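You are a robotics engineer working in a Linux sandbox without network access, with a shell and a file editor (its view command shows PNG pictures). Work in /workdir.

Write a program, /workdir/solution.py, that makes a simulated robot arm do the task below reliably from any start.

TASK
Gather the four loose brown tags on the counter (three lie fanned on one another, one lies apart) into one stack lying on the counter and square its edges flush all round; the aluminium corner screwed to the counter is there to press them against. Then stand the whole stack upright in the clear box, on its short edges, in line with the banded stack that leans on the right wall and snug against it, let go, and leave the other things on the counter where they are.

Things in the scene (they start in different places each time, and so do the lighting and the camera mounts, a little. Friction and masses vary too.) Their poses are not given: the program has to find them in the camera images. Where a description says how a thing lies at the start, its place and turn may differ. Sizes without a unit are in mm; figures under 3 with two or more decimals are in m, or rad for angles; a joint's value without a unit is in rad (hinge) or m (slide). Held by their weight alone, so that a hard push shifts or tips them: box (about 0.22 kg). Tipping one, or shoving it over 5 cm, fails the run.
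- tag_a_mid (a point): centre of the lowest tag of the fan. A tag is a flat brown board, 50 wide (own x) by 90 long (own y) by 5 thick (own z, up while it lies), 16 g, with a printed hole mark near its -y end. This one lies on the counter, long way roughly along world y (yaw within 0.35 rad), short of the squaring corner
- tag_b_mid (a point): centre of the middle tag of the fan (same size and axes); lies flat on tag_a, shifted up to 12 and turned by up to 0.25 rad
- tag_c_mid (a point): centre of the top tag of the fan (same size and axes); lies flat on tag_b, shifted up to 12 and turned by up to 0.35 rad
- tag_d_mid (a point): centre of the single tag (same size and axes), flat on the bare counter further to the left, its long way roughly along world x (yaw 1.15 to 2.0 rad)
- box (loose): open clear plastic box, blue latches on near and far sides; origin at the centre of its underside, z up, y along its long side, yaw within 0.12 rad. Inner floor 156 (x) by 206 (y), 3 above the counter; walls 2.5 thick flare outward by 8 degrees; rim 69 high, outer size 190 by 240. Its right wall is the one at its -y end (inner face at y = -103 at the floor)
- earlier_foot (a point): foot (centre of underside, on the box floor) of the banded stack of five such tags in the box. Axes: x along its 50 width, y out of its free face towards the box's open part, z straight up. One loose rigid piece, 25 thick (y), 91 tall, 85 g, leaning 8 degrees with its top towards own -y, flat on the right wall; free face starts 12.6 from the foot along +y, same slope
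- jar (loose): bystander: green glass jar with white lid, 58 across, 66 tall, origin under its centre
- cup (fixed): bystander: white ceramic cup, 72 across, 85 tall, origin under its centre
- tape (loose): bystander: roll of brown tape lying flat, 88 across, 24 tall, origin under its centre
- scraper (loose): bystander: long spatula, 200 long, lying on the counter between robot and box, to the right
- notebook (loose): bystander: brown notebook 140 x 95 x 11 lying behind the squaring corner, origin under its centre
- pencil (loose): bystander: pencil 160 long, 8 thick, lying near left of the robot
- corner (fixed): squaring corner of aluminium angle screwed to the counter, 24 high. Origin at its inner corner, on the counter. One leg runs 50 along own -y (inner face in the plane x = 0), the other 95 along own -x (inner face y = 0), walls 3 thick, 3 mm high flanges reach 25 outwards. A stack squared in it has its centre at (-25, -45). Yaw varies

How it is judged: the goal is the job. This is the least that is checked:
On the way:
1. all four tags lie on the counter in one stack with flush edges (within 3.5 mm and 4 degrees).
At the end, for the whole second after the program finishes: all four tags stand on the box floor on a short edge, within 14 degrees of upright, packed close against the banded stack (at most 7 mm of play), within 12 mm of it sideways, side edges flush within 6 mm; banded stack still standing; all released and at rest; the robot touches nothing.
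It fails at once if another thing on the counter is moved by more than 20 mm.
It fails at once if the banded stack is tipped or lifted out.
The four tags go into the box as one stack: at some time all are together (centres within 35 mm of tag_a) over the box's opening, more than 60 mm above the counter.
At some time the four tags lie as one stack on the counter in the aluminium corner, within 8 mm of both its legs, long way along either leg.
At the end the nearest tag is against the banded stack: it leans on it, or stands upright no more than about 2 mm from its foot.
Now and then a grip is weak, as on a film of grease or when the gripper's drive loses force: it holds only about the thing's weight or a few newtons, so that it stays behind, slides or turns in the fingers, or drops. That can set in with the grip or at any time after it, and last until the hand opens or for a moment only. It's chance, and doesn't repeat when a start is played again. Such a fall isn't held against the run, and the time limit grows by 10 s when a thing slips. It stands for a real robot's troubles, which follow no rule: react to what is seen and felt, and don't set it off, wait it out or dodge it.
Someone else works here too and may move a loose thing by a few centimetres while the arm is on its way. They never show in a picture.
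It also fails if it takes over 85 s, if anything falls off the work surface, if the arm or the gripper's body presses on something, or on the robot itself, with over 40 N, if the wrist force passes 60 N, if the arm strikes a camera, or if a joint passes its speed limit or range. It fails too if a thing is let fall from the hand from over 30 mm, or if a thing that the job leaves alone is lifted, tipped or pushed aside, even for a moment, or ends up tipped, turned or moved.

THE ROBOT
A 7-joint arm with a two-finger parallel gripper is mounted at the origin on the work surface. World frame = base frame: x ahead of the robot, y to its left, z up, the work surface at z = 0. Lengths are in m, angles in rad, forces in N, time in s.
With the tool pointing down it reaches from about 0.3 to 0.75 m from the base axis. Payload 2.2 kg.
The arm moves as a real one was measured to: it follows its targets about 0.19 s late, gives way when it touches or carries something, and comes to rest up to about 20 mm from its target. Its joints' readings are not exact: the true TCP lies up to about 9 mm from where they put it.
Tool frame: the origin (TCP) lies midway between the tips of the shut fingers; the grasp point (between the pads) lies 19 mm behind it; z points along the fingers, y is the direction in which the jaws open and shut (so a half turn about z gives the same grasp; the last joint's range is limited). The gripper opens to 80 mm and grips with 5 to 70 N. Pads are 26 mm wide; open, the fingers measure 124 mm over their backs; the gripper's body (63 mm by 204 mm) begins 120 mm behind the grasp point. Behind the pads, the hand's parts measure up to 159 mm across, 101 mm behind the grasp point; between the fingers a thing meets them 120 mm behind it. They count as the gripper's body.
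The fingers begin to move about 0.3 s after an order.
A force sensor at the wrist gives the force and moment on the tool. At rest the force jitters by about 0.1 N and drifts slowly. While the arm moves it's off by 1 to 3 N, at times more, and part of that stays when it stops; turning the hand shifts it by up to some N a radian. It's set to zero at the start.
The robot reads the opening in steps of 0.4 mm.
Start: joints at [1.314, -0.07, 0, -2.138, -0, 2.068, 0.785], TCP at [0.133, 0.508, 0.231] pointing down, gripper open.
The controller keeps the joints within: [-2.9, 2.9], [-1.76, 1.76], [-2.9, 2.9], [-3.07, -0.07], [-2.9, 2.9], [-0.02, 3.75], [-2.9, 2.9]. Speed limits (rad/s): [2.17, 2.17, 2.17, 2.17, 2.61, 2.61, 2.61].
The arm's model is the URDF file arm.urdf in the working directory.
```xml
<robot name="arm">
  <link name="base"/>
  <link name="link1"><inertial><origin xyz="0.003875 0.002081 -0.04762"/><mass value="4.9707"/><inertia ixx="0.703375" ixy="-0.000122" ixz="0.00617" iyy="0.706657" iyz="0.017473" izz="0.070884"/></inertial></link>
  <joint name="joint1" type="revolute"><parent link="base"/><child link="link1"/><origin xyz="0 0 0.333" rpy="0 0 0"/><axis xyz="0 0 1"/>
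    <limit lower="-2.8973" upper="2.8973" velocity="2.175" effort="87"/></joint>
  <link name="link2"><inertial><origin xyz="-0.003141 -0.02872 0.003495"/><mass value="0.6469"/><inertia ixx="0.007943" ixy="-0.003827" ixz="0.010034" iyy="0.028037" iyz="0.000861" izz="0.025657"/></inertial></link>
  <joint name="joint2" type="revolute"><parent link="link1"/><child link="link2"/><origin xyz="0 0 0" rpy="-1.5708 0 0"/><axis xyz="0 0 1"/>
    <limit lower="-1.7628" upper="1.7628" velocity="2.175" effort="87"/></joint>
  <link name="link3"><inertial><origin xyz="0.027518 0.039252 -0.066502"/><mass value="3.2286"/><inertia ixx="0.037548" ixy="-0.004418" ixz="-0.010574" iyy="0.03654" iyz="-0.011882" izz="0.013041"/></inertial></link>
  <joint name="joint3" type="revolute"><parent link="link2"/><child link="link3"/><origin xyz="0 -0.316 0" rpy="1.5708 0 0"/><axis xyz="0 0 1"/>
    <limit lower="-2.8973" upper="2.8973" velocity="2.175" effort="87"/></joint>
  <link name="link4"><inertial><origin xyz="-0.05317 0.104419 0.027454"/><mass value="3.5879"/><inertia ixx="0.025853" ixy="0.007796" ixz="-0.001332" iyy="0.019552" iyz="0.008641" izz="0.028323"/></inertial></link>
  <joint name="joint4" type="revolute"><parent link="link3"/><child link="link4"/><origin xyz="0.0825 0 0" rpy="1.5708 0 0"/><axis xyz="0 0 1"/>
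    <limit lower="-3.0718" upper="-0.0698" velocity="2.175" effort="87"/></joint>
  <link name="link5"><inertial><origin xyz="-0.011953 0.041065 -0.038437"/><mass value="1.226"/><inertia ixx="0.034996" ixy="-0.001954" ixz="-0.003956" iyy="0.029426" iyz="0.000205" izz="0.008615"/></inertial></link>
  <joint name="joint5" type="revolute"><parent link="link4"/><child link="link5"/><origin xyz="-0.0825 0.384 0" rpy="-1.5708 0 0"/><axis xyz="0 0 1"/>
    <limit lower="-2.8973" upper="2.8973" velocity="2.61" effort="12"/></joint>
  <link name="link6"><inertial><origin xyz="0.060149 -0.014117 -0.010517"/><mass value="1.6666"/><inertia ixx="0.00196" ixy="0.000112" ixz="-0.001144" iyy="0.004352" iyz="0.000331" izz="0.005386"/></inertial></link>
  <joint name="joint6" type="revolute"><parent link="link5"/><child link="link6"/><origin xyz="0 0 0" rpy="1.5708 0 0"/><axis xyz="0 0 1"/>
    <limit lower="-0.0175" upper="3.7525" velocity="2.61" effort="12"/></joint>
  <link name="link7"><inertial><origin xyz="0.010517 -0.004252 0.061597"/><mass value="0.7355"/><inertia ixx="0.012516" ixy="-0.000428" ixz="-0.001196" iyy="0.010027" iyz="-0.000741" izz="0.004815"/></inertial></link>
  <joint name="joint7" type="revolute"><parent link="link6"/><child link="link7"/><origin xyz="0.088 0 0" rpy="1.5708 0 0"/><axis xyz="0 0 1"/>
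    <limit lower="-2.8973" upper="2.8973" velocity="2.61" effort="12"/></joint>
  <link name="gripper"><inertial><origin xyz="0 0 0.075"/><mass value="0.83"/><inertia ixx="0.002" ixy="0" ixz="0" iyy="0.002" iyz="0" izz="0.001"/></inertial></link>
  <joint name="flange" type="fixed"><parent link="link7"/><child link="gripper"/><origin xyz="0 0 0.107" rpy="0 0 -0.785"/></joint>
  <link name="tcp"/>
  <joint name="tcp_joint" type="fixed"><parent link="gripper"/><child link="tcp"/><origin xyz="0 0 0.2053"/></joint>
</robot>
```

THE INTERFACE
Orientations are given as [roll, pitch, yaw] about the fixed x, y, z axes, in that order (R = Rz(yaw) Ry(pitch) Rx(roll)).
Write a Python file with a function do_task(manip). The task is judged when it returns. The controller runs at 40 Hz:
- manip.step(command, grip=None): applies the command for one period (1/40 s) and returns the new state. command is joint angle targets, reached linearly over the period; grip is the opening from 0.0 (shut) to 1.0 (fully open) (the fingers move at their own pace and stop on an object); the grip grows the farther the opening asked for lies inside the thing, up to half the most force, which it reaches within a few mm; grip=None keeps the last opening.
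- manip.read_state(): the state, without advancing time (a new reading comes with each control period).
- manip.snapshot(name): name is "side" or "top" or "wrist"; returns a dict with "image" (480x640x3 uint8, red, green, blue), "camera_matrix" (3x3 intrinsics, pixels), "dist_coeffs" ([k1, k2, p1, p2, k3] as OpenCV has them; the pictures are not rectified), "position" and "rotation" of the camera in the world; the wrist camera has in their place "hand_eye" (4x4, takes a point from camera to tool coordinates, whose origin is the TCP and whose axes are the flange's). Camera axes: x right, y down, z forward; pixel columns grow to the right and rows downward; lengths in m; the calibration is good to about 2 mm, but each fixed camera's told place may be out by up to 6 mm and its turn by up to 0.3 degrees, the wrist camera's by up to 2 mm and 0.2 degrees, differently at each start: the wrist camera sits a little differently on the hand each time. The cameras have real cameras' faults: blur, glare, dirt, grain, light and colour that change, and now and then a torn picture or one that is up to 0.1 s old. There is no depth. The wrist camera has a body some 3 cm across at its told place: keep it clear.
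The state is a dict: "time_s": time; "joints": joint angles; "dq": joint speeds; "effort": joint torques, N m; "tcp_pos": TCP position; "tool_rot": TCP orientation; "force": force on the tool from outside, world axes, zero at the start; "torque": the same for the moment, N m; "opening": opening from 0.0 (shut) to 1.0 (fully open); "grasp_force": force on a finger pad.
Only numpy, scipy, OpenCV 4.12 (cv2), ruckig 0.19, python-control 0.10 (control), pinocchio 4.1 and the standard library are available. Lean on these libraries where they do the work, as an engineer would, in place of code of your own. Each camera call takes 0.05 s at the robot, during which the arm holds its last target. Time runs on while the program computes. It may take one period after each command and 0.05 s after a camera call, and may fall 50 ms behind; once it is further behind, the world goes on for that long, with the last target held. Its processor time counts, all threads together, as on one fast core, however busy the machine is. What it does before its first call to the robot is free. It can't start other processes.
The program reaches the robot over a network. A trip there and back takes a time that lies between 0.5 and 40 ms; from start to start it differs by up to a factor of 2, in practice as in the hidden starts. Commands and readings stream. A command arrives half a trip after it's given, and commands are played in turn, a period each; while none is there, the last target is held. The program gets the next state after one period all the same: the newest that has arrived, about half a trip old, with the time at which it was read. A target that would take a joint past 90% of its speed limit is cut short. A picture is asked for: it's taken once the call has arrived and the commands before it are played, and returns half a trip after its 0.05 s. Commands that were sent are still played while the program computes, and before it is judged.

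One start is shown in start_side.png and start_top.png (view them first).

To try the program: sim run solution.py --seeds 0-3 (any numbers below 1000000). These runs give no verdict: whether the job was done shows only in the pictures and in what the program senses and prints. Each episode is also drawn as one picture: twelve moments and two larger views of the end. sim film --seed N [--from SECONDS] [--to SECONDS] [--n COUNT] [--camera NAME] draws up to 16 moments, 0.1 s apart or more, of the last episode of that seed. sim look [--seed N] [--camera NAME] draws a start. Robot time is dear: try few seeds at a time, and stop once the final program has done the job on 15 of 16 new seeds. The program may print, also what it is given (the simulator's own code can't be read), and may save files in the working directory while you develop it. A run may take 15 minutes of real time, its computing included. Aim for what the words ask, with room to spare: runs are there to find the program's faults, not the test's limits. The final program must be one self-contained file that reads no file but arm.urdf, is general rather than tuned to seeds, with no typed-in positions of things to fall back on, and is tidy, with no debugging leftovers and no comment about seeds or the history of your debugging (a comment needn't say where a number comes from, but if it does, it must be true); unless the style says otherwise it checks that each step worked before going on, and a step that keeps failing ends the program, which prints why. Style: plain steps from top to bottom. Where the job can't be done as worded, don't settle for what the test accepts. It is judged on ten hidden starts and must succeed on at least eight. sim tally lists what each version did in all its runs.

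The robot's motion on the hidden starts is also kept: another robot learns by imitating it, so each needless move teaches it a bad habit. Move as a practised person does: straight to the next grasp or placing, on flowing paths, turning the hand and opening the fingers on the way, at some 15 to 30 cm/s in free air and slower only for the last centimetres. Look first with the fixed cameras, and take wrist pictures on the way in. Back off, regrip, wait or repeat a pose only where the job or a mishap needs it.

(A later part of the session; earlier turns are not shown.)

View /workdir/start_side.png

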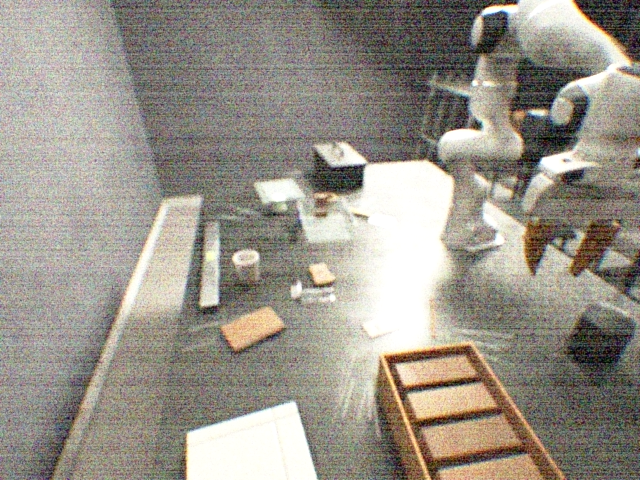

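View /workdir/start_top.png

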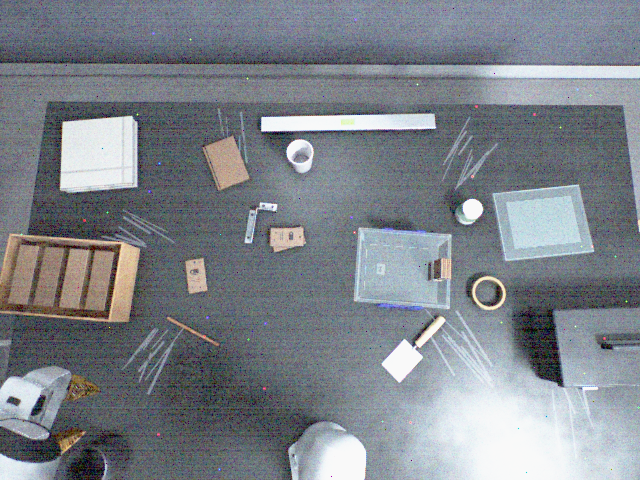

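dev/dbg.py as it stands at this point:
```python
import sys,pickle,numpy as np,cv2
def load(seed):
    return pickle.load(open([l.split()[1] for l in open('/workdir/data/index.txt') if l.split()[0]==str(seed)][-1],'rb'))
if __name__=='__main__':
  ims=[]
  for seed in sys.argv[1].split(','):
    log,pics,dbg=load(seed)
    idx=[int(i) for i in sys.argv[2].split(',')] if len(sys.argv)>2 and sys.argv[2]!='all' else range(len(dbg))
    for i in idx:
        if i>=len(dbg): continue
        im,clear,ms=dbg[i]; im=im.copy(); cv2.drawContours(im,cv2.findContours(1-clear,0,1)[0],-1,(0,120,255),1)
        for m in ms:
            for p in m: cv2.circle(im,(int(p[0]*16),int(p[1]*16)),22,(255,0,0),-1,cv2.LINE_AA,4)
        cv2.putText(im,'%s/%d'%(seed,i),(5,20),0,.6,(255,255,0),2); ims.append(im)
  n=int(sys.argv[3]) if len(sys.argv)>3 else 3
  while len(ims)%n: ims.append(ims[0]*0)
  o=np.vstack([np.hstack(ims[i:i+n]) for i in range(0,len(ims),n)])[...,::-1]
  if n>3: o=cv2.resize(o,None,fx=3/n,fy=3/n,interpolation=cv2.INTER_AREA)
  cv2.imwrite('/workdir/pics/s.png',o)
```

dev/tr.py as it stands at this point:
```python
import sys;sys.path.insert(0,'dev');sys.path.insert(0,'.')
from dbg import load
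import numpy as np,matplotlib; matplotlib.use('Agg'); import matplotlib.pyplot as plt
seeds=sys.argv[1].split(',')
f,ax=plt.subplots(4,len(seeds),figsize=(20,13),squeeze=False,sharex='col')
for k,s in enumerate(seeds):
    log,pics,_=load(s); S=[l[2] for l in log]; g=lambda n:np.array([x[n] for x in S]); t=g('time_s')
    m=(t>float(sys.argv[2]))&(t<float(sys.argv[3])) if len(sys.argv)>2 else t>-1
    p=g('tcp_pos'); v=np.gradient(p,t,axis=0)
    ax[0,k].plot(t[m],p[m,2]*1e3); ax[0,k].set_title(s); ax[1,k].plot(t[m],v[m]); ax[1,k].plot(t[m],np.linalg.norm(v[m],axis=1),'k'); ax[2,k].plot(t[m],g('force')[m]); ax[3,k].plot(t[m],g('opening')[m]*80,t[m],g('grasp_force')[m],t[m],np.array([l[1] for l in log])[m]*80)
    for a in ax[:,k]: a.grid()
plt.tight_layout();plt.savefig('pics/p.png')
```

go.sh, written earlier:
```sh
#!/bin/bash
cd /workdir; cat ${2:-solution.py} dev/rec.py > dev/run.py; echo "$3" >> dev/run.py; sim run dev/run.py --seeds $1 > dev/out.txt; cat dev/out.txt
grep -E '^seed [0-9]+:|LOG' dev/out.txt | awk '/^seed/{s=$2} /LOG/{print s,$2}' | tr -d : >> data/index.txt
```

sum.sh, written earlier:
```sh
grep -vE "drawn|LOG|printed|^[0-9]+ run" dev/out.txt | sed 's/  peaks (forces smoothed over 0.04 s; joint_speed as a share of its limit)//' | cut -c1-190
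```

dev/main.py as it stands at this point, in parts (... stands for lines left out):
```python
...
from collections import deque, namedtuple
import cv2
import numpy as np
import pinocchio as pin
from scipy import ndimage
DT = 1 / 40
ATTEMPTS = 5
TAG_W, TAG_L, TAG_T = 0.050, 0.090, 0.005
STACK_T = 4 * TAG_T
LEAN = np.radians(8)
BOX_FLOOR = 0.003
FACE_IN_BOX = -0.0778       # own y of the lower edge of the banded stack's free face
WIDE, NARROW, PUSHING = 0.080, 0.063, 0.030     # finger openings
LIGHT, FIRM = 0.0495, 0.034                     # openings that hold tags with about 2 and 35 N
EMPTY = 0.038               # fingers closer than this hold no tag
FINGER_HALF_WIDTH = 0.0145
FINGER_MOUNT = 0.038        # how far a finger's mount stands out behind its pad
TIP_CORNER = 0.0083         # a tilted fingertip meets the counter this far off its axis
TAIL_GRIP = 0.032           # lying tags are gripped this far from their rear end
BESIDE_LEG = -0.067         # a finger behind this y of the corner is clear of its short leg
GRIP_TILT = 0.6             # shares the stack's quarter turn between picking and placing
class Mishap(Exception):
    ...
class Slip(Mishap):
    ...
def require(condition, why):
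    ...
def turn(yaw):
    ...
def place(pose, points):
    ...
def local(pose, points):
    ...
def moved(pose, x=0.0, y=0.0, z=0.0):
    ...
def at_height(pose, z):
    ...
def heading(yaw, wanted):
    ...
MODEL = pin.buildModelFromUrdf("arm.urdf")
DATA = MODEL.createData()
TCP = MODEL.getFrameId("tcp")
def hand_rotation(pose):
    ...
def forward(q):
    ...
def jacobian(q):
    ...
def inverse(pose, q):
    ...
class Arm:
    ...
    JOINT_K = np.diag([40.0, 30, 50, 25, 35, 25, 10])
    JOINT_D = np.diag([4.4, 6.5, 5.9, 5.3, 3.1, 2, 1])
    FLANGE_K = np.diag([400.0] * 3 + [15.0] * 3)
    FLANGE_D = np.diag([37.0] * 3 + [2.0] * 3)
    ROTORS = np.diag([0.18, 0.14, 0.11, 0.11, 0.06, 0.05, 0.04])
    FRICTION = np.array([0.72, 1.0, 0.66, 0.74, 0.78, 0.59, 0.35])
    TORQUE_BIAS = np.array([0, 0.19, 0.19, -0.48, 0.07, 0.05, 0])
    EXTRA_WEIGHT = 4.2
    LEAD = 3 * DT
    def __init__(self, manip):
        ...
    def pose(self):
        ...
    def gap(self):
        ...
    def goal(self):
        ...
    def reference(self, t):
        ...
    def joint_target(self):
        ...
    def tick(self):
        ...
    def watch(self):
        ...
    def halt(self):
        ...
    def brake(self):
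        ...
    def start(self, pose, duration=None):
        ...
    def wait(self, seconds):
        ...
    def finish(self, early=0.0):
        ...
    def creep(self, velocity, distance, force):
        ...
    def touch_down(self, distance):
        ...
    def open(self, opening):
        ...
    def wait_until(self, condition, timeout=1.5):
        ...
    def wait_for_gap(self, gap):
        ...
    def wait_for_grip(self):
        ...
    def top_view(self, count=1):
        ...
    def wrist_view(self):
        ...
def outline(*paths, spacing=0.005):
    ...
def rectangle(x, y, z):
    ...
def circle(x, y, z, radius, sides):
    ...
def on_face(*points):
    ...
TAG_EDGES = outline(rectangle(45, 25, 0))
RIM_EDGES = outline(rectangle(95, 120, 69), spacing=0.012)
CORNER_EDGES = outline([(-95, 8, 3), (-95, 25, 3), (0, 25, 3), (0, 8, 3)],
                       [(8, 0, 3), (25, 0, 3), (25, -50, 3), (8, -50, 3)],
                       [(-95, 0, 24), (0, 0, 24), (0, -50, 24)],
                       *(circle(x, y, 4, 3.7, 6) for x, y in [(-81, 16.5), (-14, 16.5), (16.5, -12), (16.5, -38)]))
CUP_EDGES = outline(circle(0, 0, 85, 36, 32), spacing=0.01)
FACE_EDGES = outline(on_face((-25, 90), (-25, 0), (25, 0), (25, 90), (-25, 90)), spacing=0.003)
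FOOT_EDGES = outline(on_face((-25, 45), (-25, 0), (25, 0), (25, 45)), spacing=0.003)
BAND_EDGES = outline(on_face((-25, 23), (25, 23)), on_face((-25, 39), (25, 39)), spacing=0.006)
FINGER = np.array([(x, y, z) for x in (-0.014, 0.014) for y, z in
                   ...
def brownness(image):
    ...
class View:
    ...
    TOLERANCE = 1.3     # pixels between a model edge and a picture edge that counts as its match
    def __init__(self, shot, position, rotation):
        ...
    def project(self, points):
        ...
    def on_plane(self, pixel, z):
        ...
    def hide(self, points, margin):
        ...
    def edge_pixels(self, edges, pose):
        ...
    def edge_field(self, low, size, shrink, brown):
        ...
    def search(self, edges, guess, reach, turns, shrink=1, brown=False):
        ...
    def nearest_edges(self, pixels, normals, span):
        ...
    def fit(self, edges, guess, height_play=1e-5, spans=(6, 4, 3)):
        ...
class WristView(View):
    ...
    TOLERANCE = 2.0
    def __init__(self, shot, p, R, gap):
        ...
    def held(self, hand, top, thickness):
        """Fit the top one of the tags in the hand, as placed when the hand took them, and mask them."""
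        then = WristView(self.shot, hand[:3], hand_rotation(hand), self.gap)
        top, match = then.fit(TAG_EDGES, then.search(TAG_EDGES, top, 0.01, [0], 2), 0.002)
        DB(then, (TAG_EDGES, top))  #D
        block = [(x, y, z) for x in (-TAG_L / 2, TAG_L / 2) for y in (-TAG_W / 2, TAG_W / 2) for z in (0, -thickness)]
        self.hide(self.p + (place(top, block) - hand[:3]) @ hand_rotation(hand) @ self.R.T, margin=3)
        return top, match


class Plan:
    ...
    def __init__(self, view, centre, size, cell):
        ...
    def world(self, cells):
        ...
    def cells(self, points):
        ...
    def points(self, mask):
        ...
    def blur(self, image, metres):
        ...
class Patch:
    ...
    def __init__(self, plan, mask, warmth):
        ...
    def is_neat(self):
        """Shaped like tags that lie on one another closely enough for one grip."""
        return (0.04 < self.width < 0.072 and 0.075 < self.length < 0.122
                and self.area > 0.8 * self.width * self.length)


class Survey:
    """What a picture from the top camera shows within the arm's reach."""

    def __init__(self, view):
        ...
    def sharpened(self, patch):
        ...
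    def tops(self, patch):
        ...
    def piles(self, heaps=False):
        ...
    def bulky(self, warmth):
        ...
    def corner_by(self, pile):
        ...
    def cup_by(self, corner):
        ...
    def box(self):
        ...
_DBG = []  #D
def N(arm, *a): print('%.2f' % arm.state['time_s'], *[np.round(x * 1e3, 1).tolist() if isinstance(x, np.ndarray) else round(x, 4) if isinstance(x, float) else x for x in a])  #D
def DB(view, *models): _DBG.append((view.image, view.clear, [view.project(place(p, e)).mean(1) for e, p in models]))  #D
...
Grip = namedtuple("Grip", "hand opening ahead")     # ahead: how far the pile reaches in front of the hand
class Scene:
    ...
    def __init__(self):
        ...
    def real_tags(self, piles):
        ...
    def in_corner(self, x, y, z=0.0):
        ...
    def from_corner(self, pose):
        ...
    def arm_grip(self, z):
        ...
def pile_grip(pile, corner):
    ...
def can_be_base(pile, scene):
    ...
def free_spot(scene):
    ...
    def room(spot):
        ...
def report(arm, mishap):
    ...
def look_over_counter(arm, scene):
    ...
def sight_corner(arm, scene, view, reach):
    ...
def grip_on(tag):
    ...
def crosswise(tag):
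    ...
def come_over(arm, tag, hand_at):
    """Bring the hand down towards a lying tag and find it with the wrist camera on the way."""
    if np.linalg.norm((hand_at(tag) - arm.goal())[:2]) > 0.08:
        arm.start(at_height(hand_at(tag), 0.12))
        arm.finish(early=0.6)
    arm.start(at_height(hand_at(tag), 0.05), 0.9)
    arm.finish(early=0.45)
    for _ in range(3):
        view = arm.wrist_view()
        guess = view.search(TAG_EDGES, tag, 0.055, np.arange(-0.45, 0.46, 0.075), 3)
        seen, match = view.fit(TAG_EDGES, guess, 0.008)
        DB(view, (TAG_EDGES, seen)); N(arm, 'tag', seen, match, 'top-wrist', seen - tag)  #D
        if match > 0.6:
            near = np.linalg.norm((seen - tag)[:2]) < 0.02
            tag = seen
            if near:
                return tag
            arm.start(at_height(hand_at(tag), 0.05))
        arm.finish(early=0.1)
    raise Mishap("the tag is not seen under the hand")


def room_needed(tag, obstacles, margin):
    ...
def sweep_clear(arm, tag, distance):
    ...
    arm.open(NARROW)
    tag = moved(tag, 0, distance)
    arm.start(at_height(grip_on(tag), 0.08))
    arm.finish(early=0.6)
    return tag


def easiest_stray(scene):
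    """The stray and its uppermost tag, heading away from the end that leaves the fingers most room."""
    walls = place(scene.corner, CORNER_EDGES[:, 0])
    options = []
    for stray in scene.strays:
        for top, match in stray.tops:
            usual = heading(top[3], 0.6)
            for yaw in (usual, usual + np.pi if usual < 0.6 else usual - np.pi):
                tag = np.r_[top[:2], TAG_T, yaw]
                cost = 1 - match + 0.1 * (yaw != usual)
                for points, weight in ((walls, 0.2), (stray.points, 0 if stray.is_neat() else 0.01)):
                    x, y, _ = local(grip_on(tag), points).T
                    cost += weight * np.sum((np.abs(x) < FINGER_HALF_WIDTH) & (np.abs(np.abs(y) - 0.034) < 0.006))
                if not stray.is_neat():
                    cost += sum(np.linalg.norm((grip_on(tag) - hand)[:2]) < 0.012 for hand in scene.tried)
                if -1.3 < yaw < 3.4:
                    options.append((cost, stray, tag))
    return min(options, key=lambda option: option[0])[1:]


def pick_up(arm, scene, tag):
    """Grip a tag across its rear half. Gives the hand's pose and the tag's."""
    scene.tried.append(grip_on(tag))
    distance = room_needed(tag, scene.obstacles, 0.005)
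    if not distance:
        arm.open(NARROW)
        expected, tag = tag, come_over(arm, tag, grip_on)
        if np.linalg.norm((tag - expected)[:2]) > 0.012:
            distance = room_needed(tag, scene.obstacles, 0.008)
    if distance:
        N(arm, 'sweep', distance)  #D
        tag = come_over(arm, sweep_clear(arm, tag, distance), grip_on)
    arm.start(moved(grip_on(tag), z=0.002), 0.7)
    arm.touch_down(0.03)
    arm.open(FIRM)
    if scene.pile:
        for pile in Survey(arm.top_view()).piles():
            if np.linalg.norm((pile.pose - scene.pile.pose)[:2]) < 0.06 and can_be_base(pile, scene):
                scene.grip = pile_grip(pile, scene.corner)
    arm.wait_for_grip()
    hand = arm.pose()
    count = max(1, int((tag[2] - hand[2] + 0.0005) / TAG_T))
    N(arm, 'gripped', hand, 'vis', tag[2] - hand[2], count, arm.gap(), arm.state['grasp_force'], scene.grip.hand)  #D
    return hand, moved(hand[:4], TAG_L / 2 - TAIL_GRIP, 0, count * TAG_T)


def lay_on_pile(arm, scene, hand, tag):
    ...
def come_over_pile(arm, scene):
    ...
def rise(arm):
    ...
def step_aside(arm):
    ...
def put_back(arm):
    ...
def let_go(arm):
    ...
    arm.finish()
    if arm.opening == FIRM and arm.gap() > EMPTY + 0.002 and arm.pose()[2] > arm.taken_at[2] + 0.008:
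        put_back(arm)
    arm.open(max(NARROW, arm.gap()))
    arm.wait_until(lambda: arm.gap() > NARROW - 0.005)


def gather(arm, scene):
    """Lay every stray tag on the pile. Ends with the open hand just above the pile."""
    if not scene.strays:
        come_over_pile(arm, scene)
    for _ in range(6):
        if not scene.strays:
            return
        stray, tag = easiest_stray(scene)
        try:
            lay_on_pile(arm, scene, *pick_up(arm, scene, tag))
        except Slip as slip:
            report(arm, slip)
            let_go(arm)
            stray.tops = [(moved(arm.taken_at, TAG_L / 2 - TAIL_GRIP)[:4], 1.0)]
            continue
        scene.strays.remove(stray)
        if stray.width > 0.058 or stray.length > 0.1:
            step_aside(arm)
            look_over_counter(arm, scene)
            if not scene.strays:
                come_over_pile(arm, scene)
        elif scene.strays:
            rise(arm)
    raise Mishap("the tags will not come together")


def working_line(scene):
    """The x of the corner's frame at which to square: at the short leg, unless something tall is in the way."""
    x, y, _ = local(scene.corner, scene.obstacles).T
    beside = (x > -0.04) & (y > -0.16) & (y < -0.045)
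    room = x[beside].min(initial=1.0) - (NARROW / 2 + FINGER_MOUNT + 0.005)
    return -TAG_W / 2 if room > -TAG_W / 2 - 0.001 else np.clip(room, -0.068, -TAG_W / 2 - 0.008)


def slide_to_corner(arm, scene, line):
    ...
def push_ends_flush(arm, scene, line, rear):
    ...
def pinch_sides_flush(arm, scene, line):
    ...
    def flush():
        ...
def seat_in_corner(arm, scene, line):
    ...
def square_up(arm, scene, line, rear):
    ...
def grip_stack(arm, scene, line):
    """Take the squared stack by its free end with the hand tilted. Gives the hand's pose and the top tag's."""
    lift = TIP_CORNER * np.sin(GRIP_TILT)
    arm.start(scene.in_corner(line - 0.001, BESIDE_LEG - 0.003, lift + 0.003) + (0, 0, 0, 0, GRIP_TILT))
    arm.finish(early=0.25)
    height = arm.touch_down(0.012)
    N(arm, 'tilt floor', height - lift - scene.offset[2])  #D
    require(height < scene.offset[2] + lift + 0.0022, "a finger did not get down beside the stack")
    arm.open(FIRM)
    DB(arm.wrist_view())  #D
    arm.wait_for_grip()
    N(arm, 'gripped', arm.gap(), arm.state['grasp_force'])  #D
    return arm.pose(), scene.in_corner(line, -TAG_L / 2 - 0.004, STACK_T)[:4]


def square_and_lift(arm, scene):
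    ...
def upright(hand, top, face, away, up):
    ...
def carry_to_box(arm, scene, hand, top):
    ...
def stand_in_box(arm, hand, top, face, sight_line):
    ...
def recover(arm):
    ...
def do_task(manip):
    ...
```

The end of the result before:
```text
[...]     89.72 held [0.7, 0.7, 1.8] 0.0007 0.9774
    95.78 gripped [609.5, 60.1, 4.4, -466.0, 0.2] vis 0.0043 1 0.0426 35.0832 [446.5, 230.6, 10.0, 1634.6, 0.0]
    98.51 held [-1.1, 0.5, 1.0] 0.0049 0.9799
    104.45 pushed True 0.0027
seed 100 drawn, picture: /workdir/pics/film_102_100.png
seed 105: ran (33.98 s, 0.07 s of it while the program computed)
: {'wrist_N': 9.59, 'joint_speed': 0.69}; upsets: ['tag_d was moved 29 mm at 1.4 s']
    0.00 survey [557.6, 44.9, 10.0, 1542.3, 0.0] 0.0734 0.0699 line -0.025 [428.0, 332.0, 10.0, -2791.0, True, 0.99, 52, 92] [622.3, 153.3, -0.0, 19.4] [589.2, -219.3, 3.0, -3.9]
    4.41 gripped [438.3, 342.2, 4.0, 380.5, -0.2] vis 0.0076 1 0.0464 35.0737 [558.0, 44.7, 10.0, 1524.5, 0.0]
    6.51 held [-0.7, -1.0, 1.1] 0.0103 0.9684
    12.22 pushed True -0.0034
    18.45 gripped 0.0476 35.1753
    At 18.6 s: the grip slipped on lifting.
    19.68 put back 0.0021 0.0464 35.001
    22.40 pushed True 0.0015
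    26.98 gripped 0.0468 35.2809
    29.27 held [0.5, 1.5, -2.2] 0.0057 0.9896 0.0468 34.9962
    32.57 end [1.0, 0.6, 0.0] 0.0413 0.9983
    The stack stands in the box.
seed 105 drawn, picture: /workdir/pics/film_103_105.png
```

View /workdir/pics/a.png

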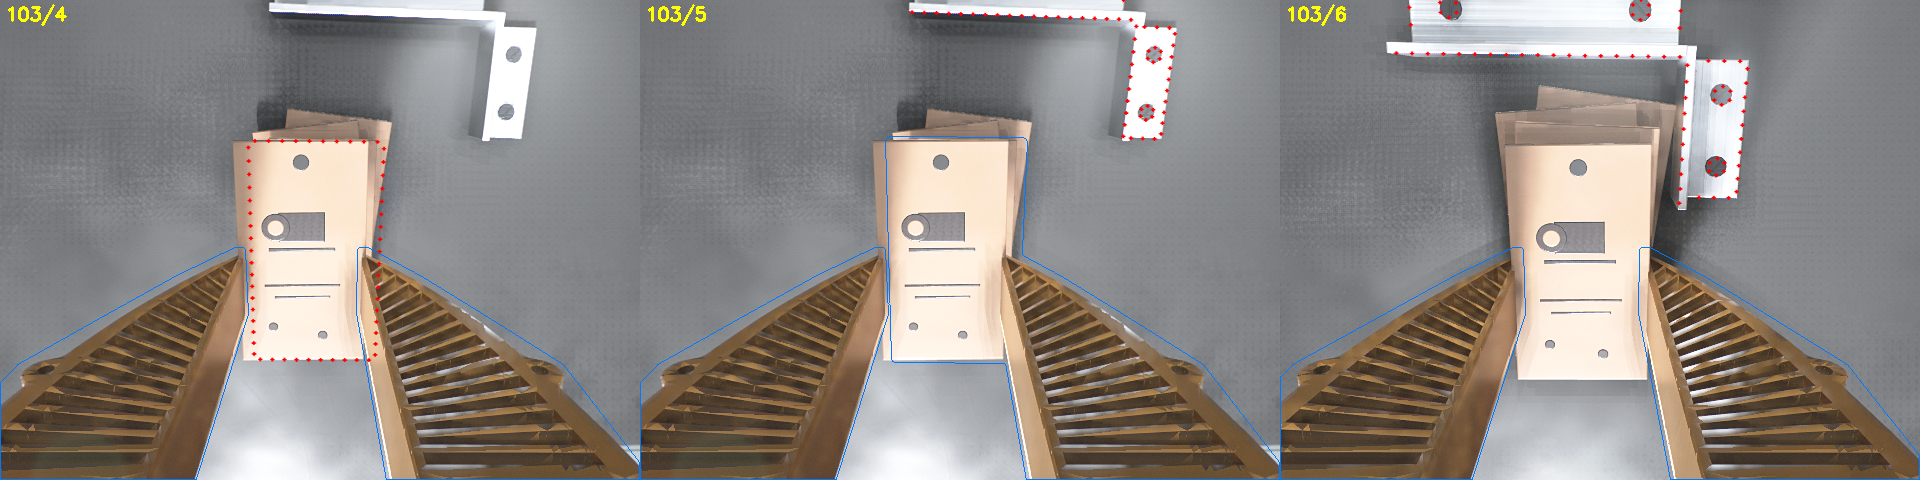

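```bash
cd /workdir && sed -n 1,200p dev/run.py >/dev/null; python3 - <<'EOF'
import sys;sys.path.insert(0,'dev')
from dbg import load
log,pics,dbg=load(100); print(len(dbg))
EOF
python3 dev/dbg.py 100 12,13,14,15,16,17,18,19,20,21,22,23,24,25,26,27,28,29,30,31,32,33,34,35,36 5; python3 dev/tr.py 100 20 105
```

View /workdir/pics/s.png

View /workdir/pics/p.png

```text
39
```

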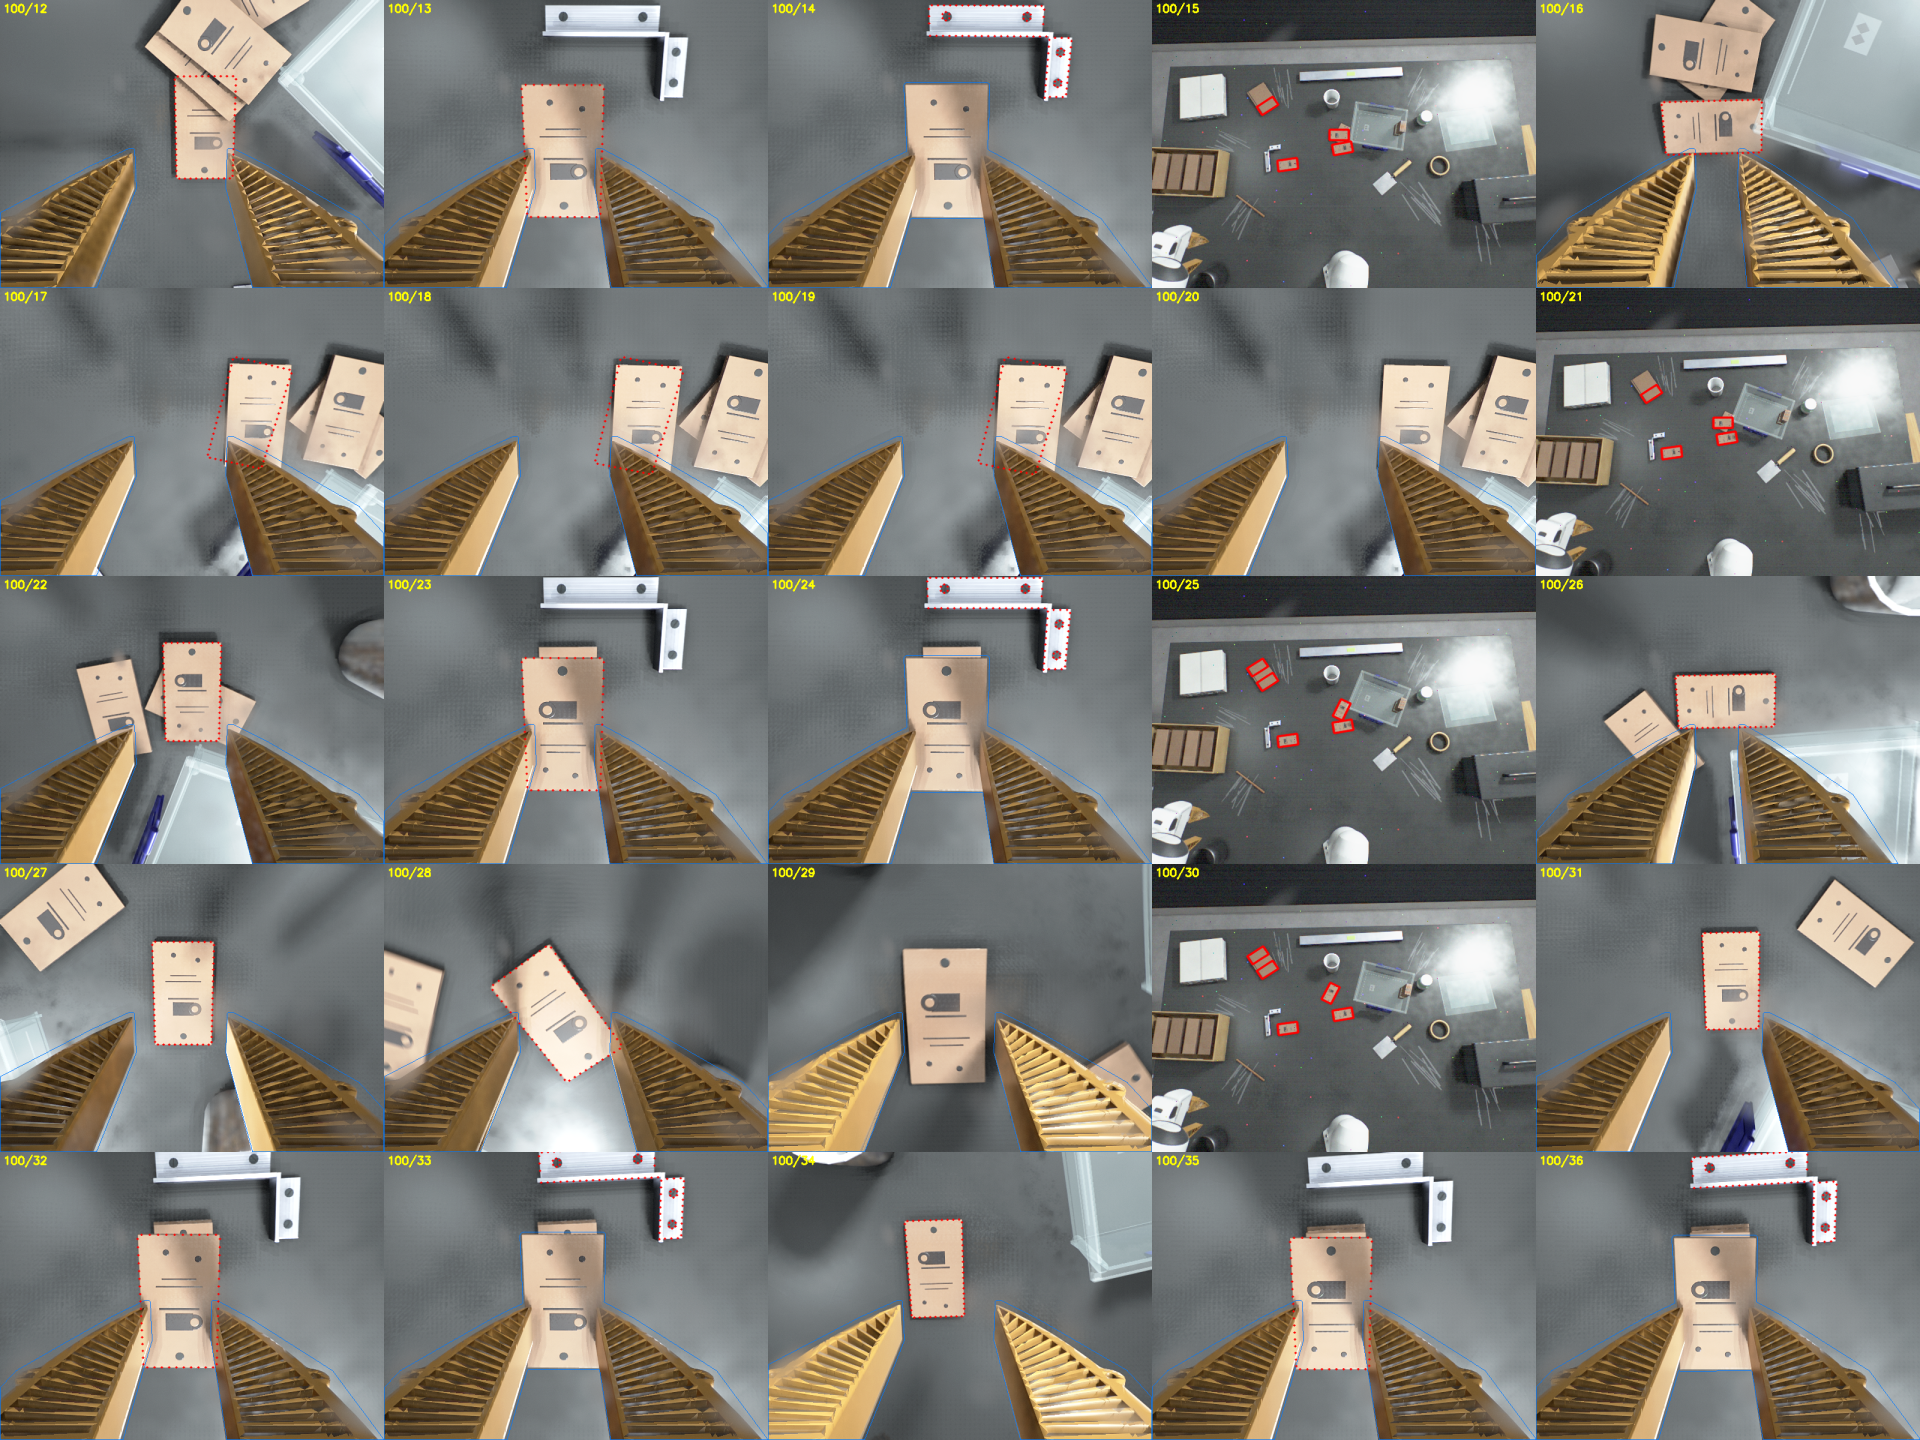

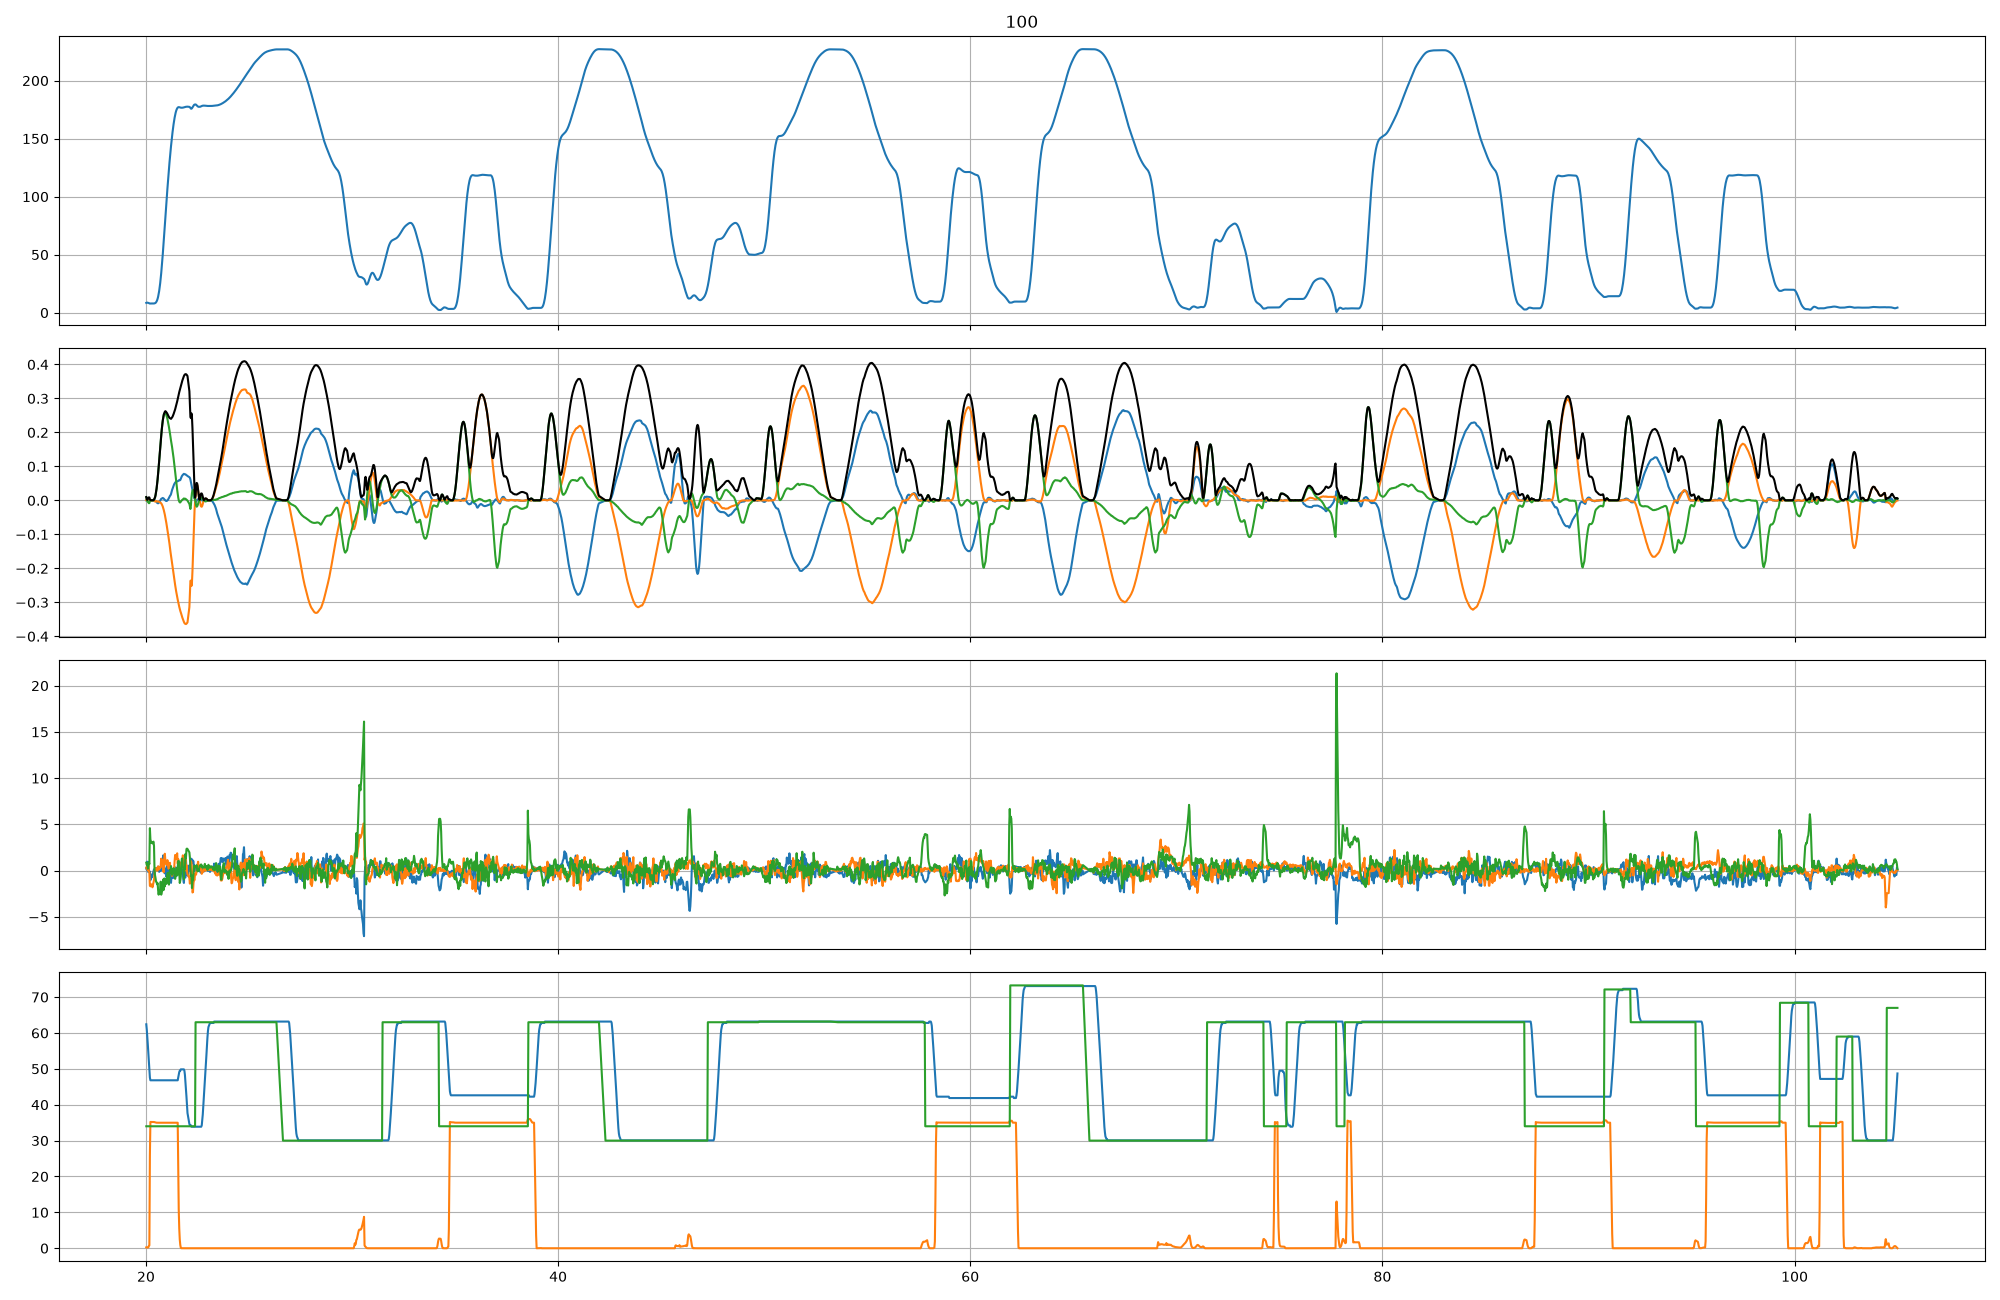

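```bash
cd /workdir && cat > dev/e4.py <<'EOF'
exec(open('dev/ed.py').read())
rep('''        top, match = then.fit(TAG_EDGES, then.search(TAG_EDGES, top, 0.01, [0], 2), 0.002)
''','''        along, across, _ = local(top, then.search(TAG_EDGES, top, 0.01, [0], 2)[:3])
        top, match = then.fit(TAG_EDGES, moved(top, along, np.clip(across, -0.0015, 0.0015)), 0.002)
''')
rep('''    return arm.pose(), scene.in_corner(line, -TAG_L / 2 - 0.004, STACK_T)[:4]
''','''    hand = arm.pose()
    return hand, at_height(moved(hand[:4], 0.022), scene.offset[2] + STACK_T)
''')
rep('''    if np.linalg.norm((hand_at(tag) - arm.goal())[:2]) > 0.08:
''','''    way = hand_at(tag) - arm.goal()
    if np.linalg.norm(way[:2]) > 0.08 or abs(way[3]) > 0.8:
''')
between('''def easiest_stray(''','''    distance = room_needed(tag, scene.obstacles, 0.005)''','''def next_stray(scene):
    """Strike the stray tag that is easiest to grip off the list. Its pose heads away from the end to grip."""
    walls = place(scene.corner, CORNER_EDGES[:, 0])
    options = []
    for stray in scene.strays:
        for index, (top, match) in enumerate(stray.tops):
            usual = heading(top[3], 0.6)
            for yaw in (usual, usual + np.pi if usual < 0.6 else usual - np.pi):
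                tag = np.r_[top[:2], TAG_T, yaw]
                cost = 2 * (1 - match) + 0.1 * (yaw != usual)
                cost += 0.2 * under_fingers(tag, walls)
                if not stray.is_neat():
                    cost += 0.005 * under_fingers(tag, stray.points) + bool(room_needed(tag, scene.obstacles, 0.005))
                    cost += sum(np.linalg.norm((grip_on(tag) - hand)[:2]) < 0.012 for hand in scene.tried)
                if -1.3 < yaw < 3.4:
                    options.append((cost, stray, index, tag))
    _, stray, index, tag = min(options, key=lambda option: option[0])
    del stray.tops[index]
    scene.tried.append(grip_on(tag))
    return tag


def pick_up(arm, scene, tag):
    """Grip a tag across its rear half. Gives the hand's pose and the tag's."""
''')
rep('''def next_stray(''','''def under_fingers(tag, points):
    """How many of the points lie where the open fingers come down beside a tag."""
    x, y, _ = local(grip_on(tag), points).T
    return np.sum((np.abs(x) < FINGER_HALF_WIDTH) & (np.abs(np.abs(y) - NARROW / 2 - 0.002) < 0.006))


def next_stray(''')
between('''def gather(arm, scene):''','''def working_line(''','''def move_to_pile(arm, scene, tag):
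    """Pick a tag up and lay it on the pile; one that slips on lifting is gripped again."""
    for _ in range(3):
        try:
            return lay_on_pile(arm, scene, *pick_up(arm, scene, tag))
        except Slip as slip:
            report(arm, slip)
            let_go(arm)
            tag = at_height(moved(arm.taken_at[:4], TAG_L / 2 - TAIL_GRIP), TAG_T)
    raise Mishap("the tag keeps slipping")


def gather(arm, scene):
    """Lay every stray tag on the pile. Ends with the open hand just above the pile."""
    for _ in range(4):
        if not scene.strays:
            return come_over_pile(arm, scene)
        move_to_pile(arm, scene, next_stray(scene))
        while any(stray.tops for stray in scene.strays):
            rise(arm)
            move_to_pile(arm, scene, next_stray(scene))
        if all(stray.is_single() for stray in scene.strays):
            return
        step_aside(arm)
        look_over_counter(arm, scene)
    raise Mishap("the tags will not come together")


''')
rep('''                and self.area > 0.8 * self.width * self.length)
''','''                and self.area > 0.8 * self.width * self.length)

    def is_single(self):
        """No larger than one tag, so that one grip takes all of it."""
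        return self.width < 0.058 and self.length < 0.1
''')
save()
EOF
python3 dev/e4.py
F='seed|: \{|pushed|At |end|stands|Trace|Error|put back|survey|Gave|File|held|gripped'
dev/go.sh 106,107 dev/main.py "_EMU=('stack',1.0,0.125,49.8)" >/dev/null; bash dev/sum.sh | grep -E "$F"; grep drawn dev/out.txt
```

```text
seed 106: stopped at 85.00 s: out of time (85.0 s, 0.37 s of it while the program computed)
: {'wrist_N': 10.14, 'joint_speed': 0.67}
    0.00 survey [600.0, 16.6, 10.0, 1571.5, 0.0] 0.072 0.072 line -0.025 [442.0, 355.0, 10.0, -2712.0, True, 0.99, 52, 92] [678.1, 116.6, -0.0, 40.8] [541.1, -243.2, 3.0, -10.0]
    3.71 gripped [437.2, 360.6, 4.4, 454.7, 0.8] vis 0.0037 1 0.0464 34.9985 [600.2, 16.3, 10.0, 1578.5, 0.0]
    6.03 held [-1.4, 0.6, -0.2] 0.0022 0.9839
    11.62 pushed True -0.0034
    20.30 pushed True 0.0
    29.06 pushed True 0.0003
    At 35.8 s: a tag stays askew in the stack.
    40.20 survey [653.7, 45.6, 10.0, 1600.0, 0.0] 0.0724 0.0786 line -0.025 [678.1, 116.6, -0.0, 40.8] [541.4, -243.3, 3.0, -10.3]
    48.64 pushed True -0.0
    57.41 pushed True 0.0006
    65.83 pushed True 0.0006
    71.42 gripped 0.0476 35.071
    At 72.2 s: the grip slipped on lifting.
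    75.21 put back 0.0022 0.0476 34.9944
    79.61 survey [531.8, 22.6, -0.0, 1611.6, 0.0] 0.063 0.068 line -0.025 [653.0, 65.0, 10.0, 1647.0, False, 0.9, 56, 160] [650.0, -12.0, 10.0, 1737.0, False, 0.87, 56, 160] [657.0, 91.0, 10
seed 107: ran (54.75 s, 0.38 s of it while the program computed)
: {'wrist_N': 6.43, 'joint_speed': 0.74}
    0.00 survey [579.8, 13.7, 10.0, 1665.7, 0.0] 0.08 0.0727 line -0.0395 [486.0, 366.0, 10.0, -2943.0, True, 0.99, 53, 91] [653.0, 126.9, 0.0, -58.6] [515.3, -262.6, 3.0, 55.7]
    3.85 gripped [480.3, 378.4, 4.7, 225.8, 0.5] vis 0.0032 1 0.0464 35.002 [578.3, 14.0, 10.0, 1648.6, 0.0]
    6.17 held [-1.0, 0.0, -1.0] 0.0098 0.9867
    12.26 pushed True 0.0019
    19.46 gripped 0.0468 35.0797
    At 20.3 s: the grip slipped on lifting.
    23.27 put back 0.0026 0.0464 35.0041
    27.52 survey [608.9, 59.4, 10.0, 1570.3, 0.0] 0.072 0.0671 line -0.0393 [595.0, -23.0, 10.0, 1528.0, True, 0.99, 53, 91] [653.0, 126.9, 0.0, -58.6] [515.4, -263.2, 3.0, 51.0]
    32.82 gripped [602.8, -29.3, 4.5, 1555.0, -1.0] vis 0.0042 1 0.0422 35.0349 [608.9, 59.4, 10.0, 1570.3, 0.0]
    34.34 held [1.1, 0.3, 1.2] 0.0037 0.9909
    40.38 pushed True 0.0019
    47.60 gripped 0.0468 35.0915
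    49.90 held [-1.5, 0.6, -2.3] 0.023 0.9059 0.0468 34.9704
    53.25 end [0.4, 0.4, 0.0] 0.0376 0.9922
    The stack stands in the box.
seed 106 drawn, picture: /workdir/pics/film_105_106.png
seed 107 drawn, picture: /workdir/pics/film_105_107.png
```

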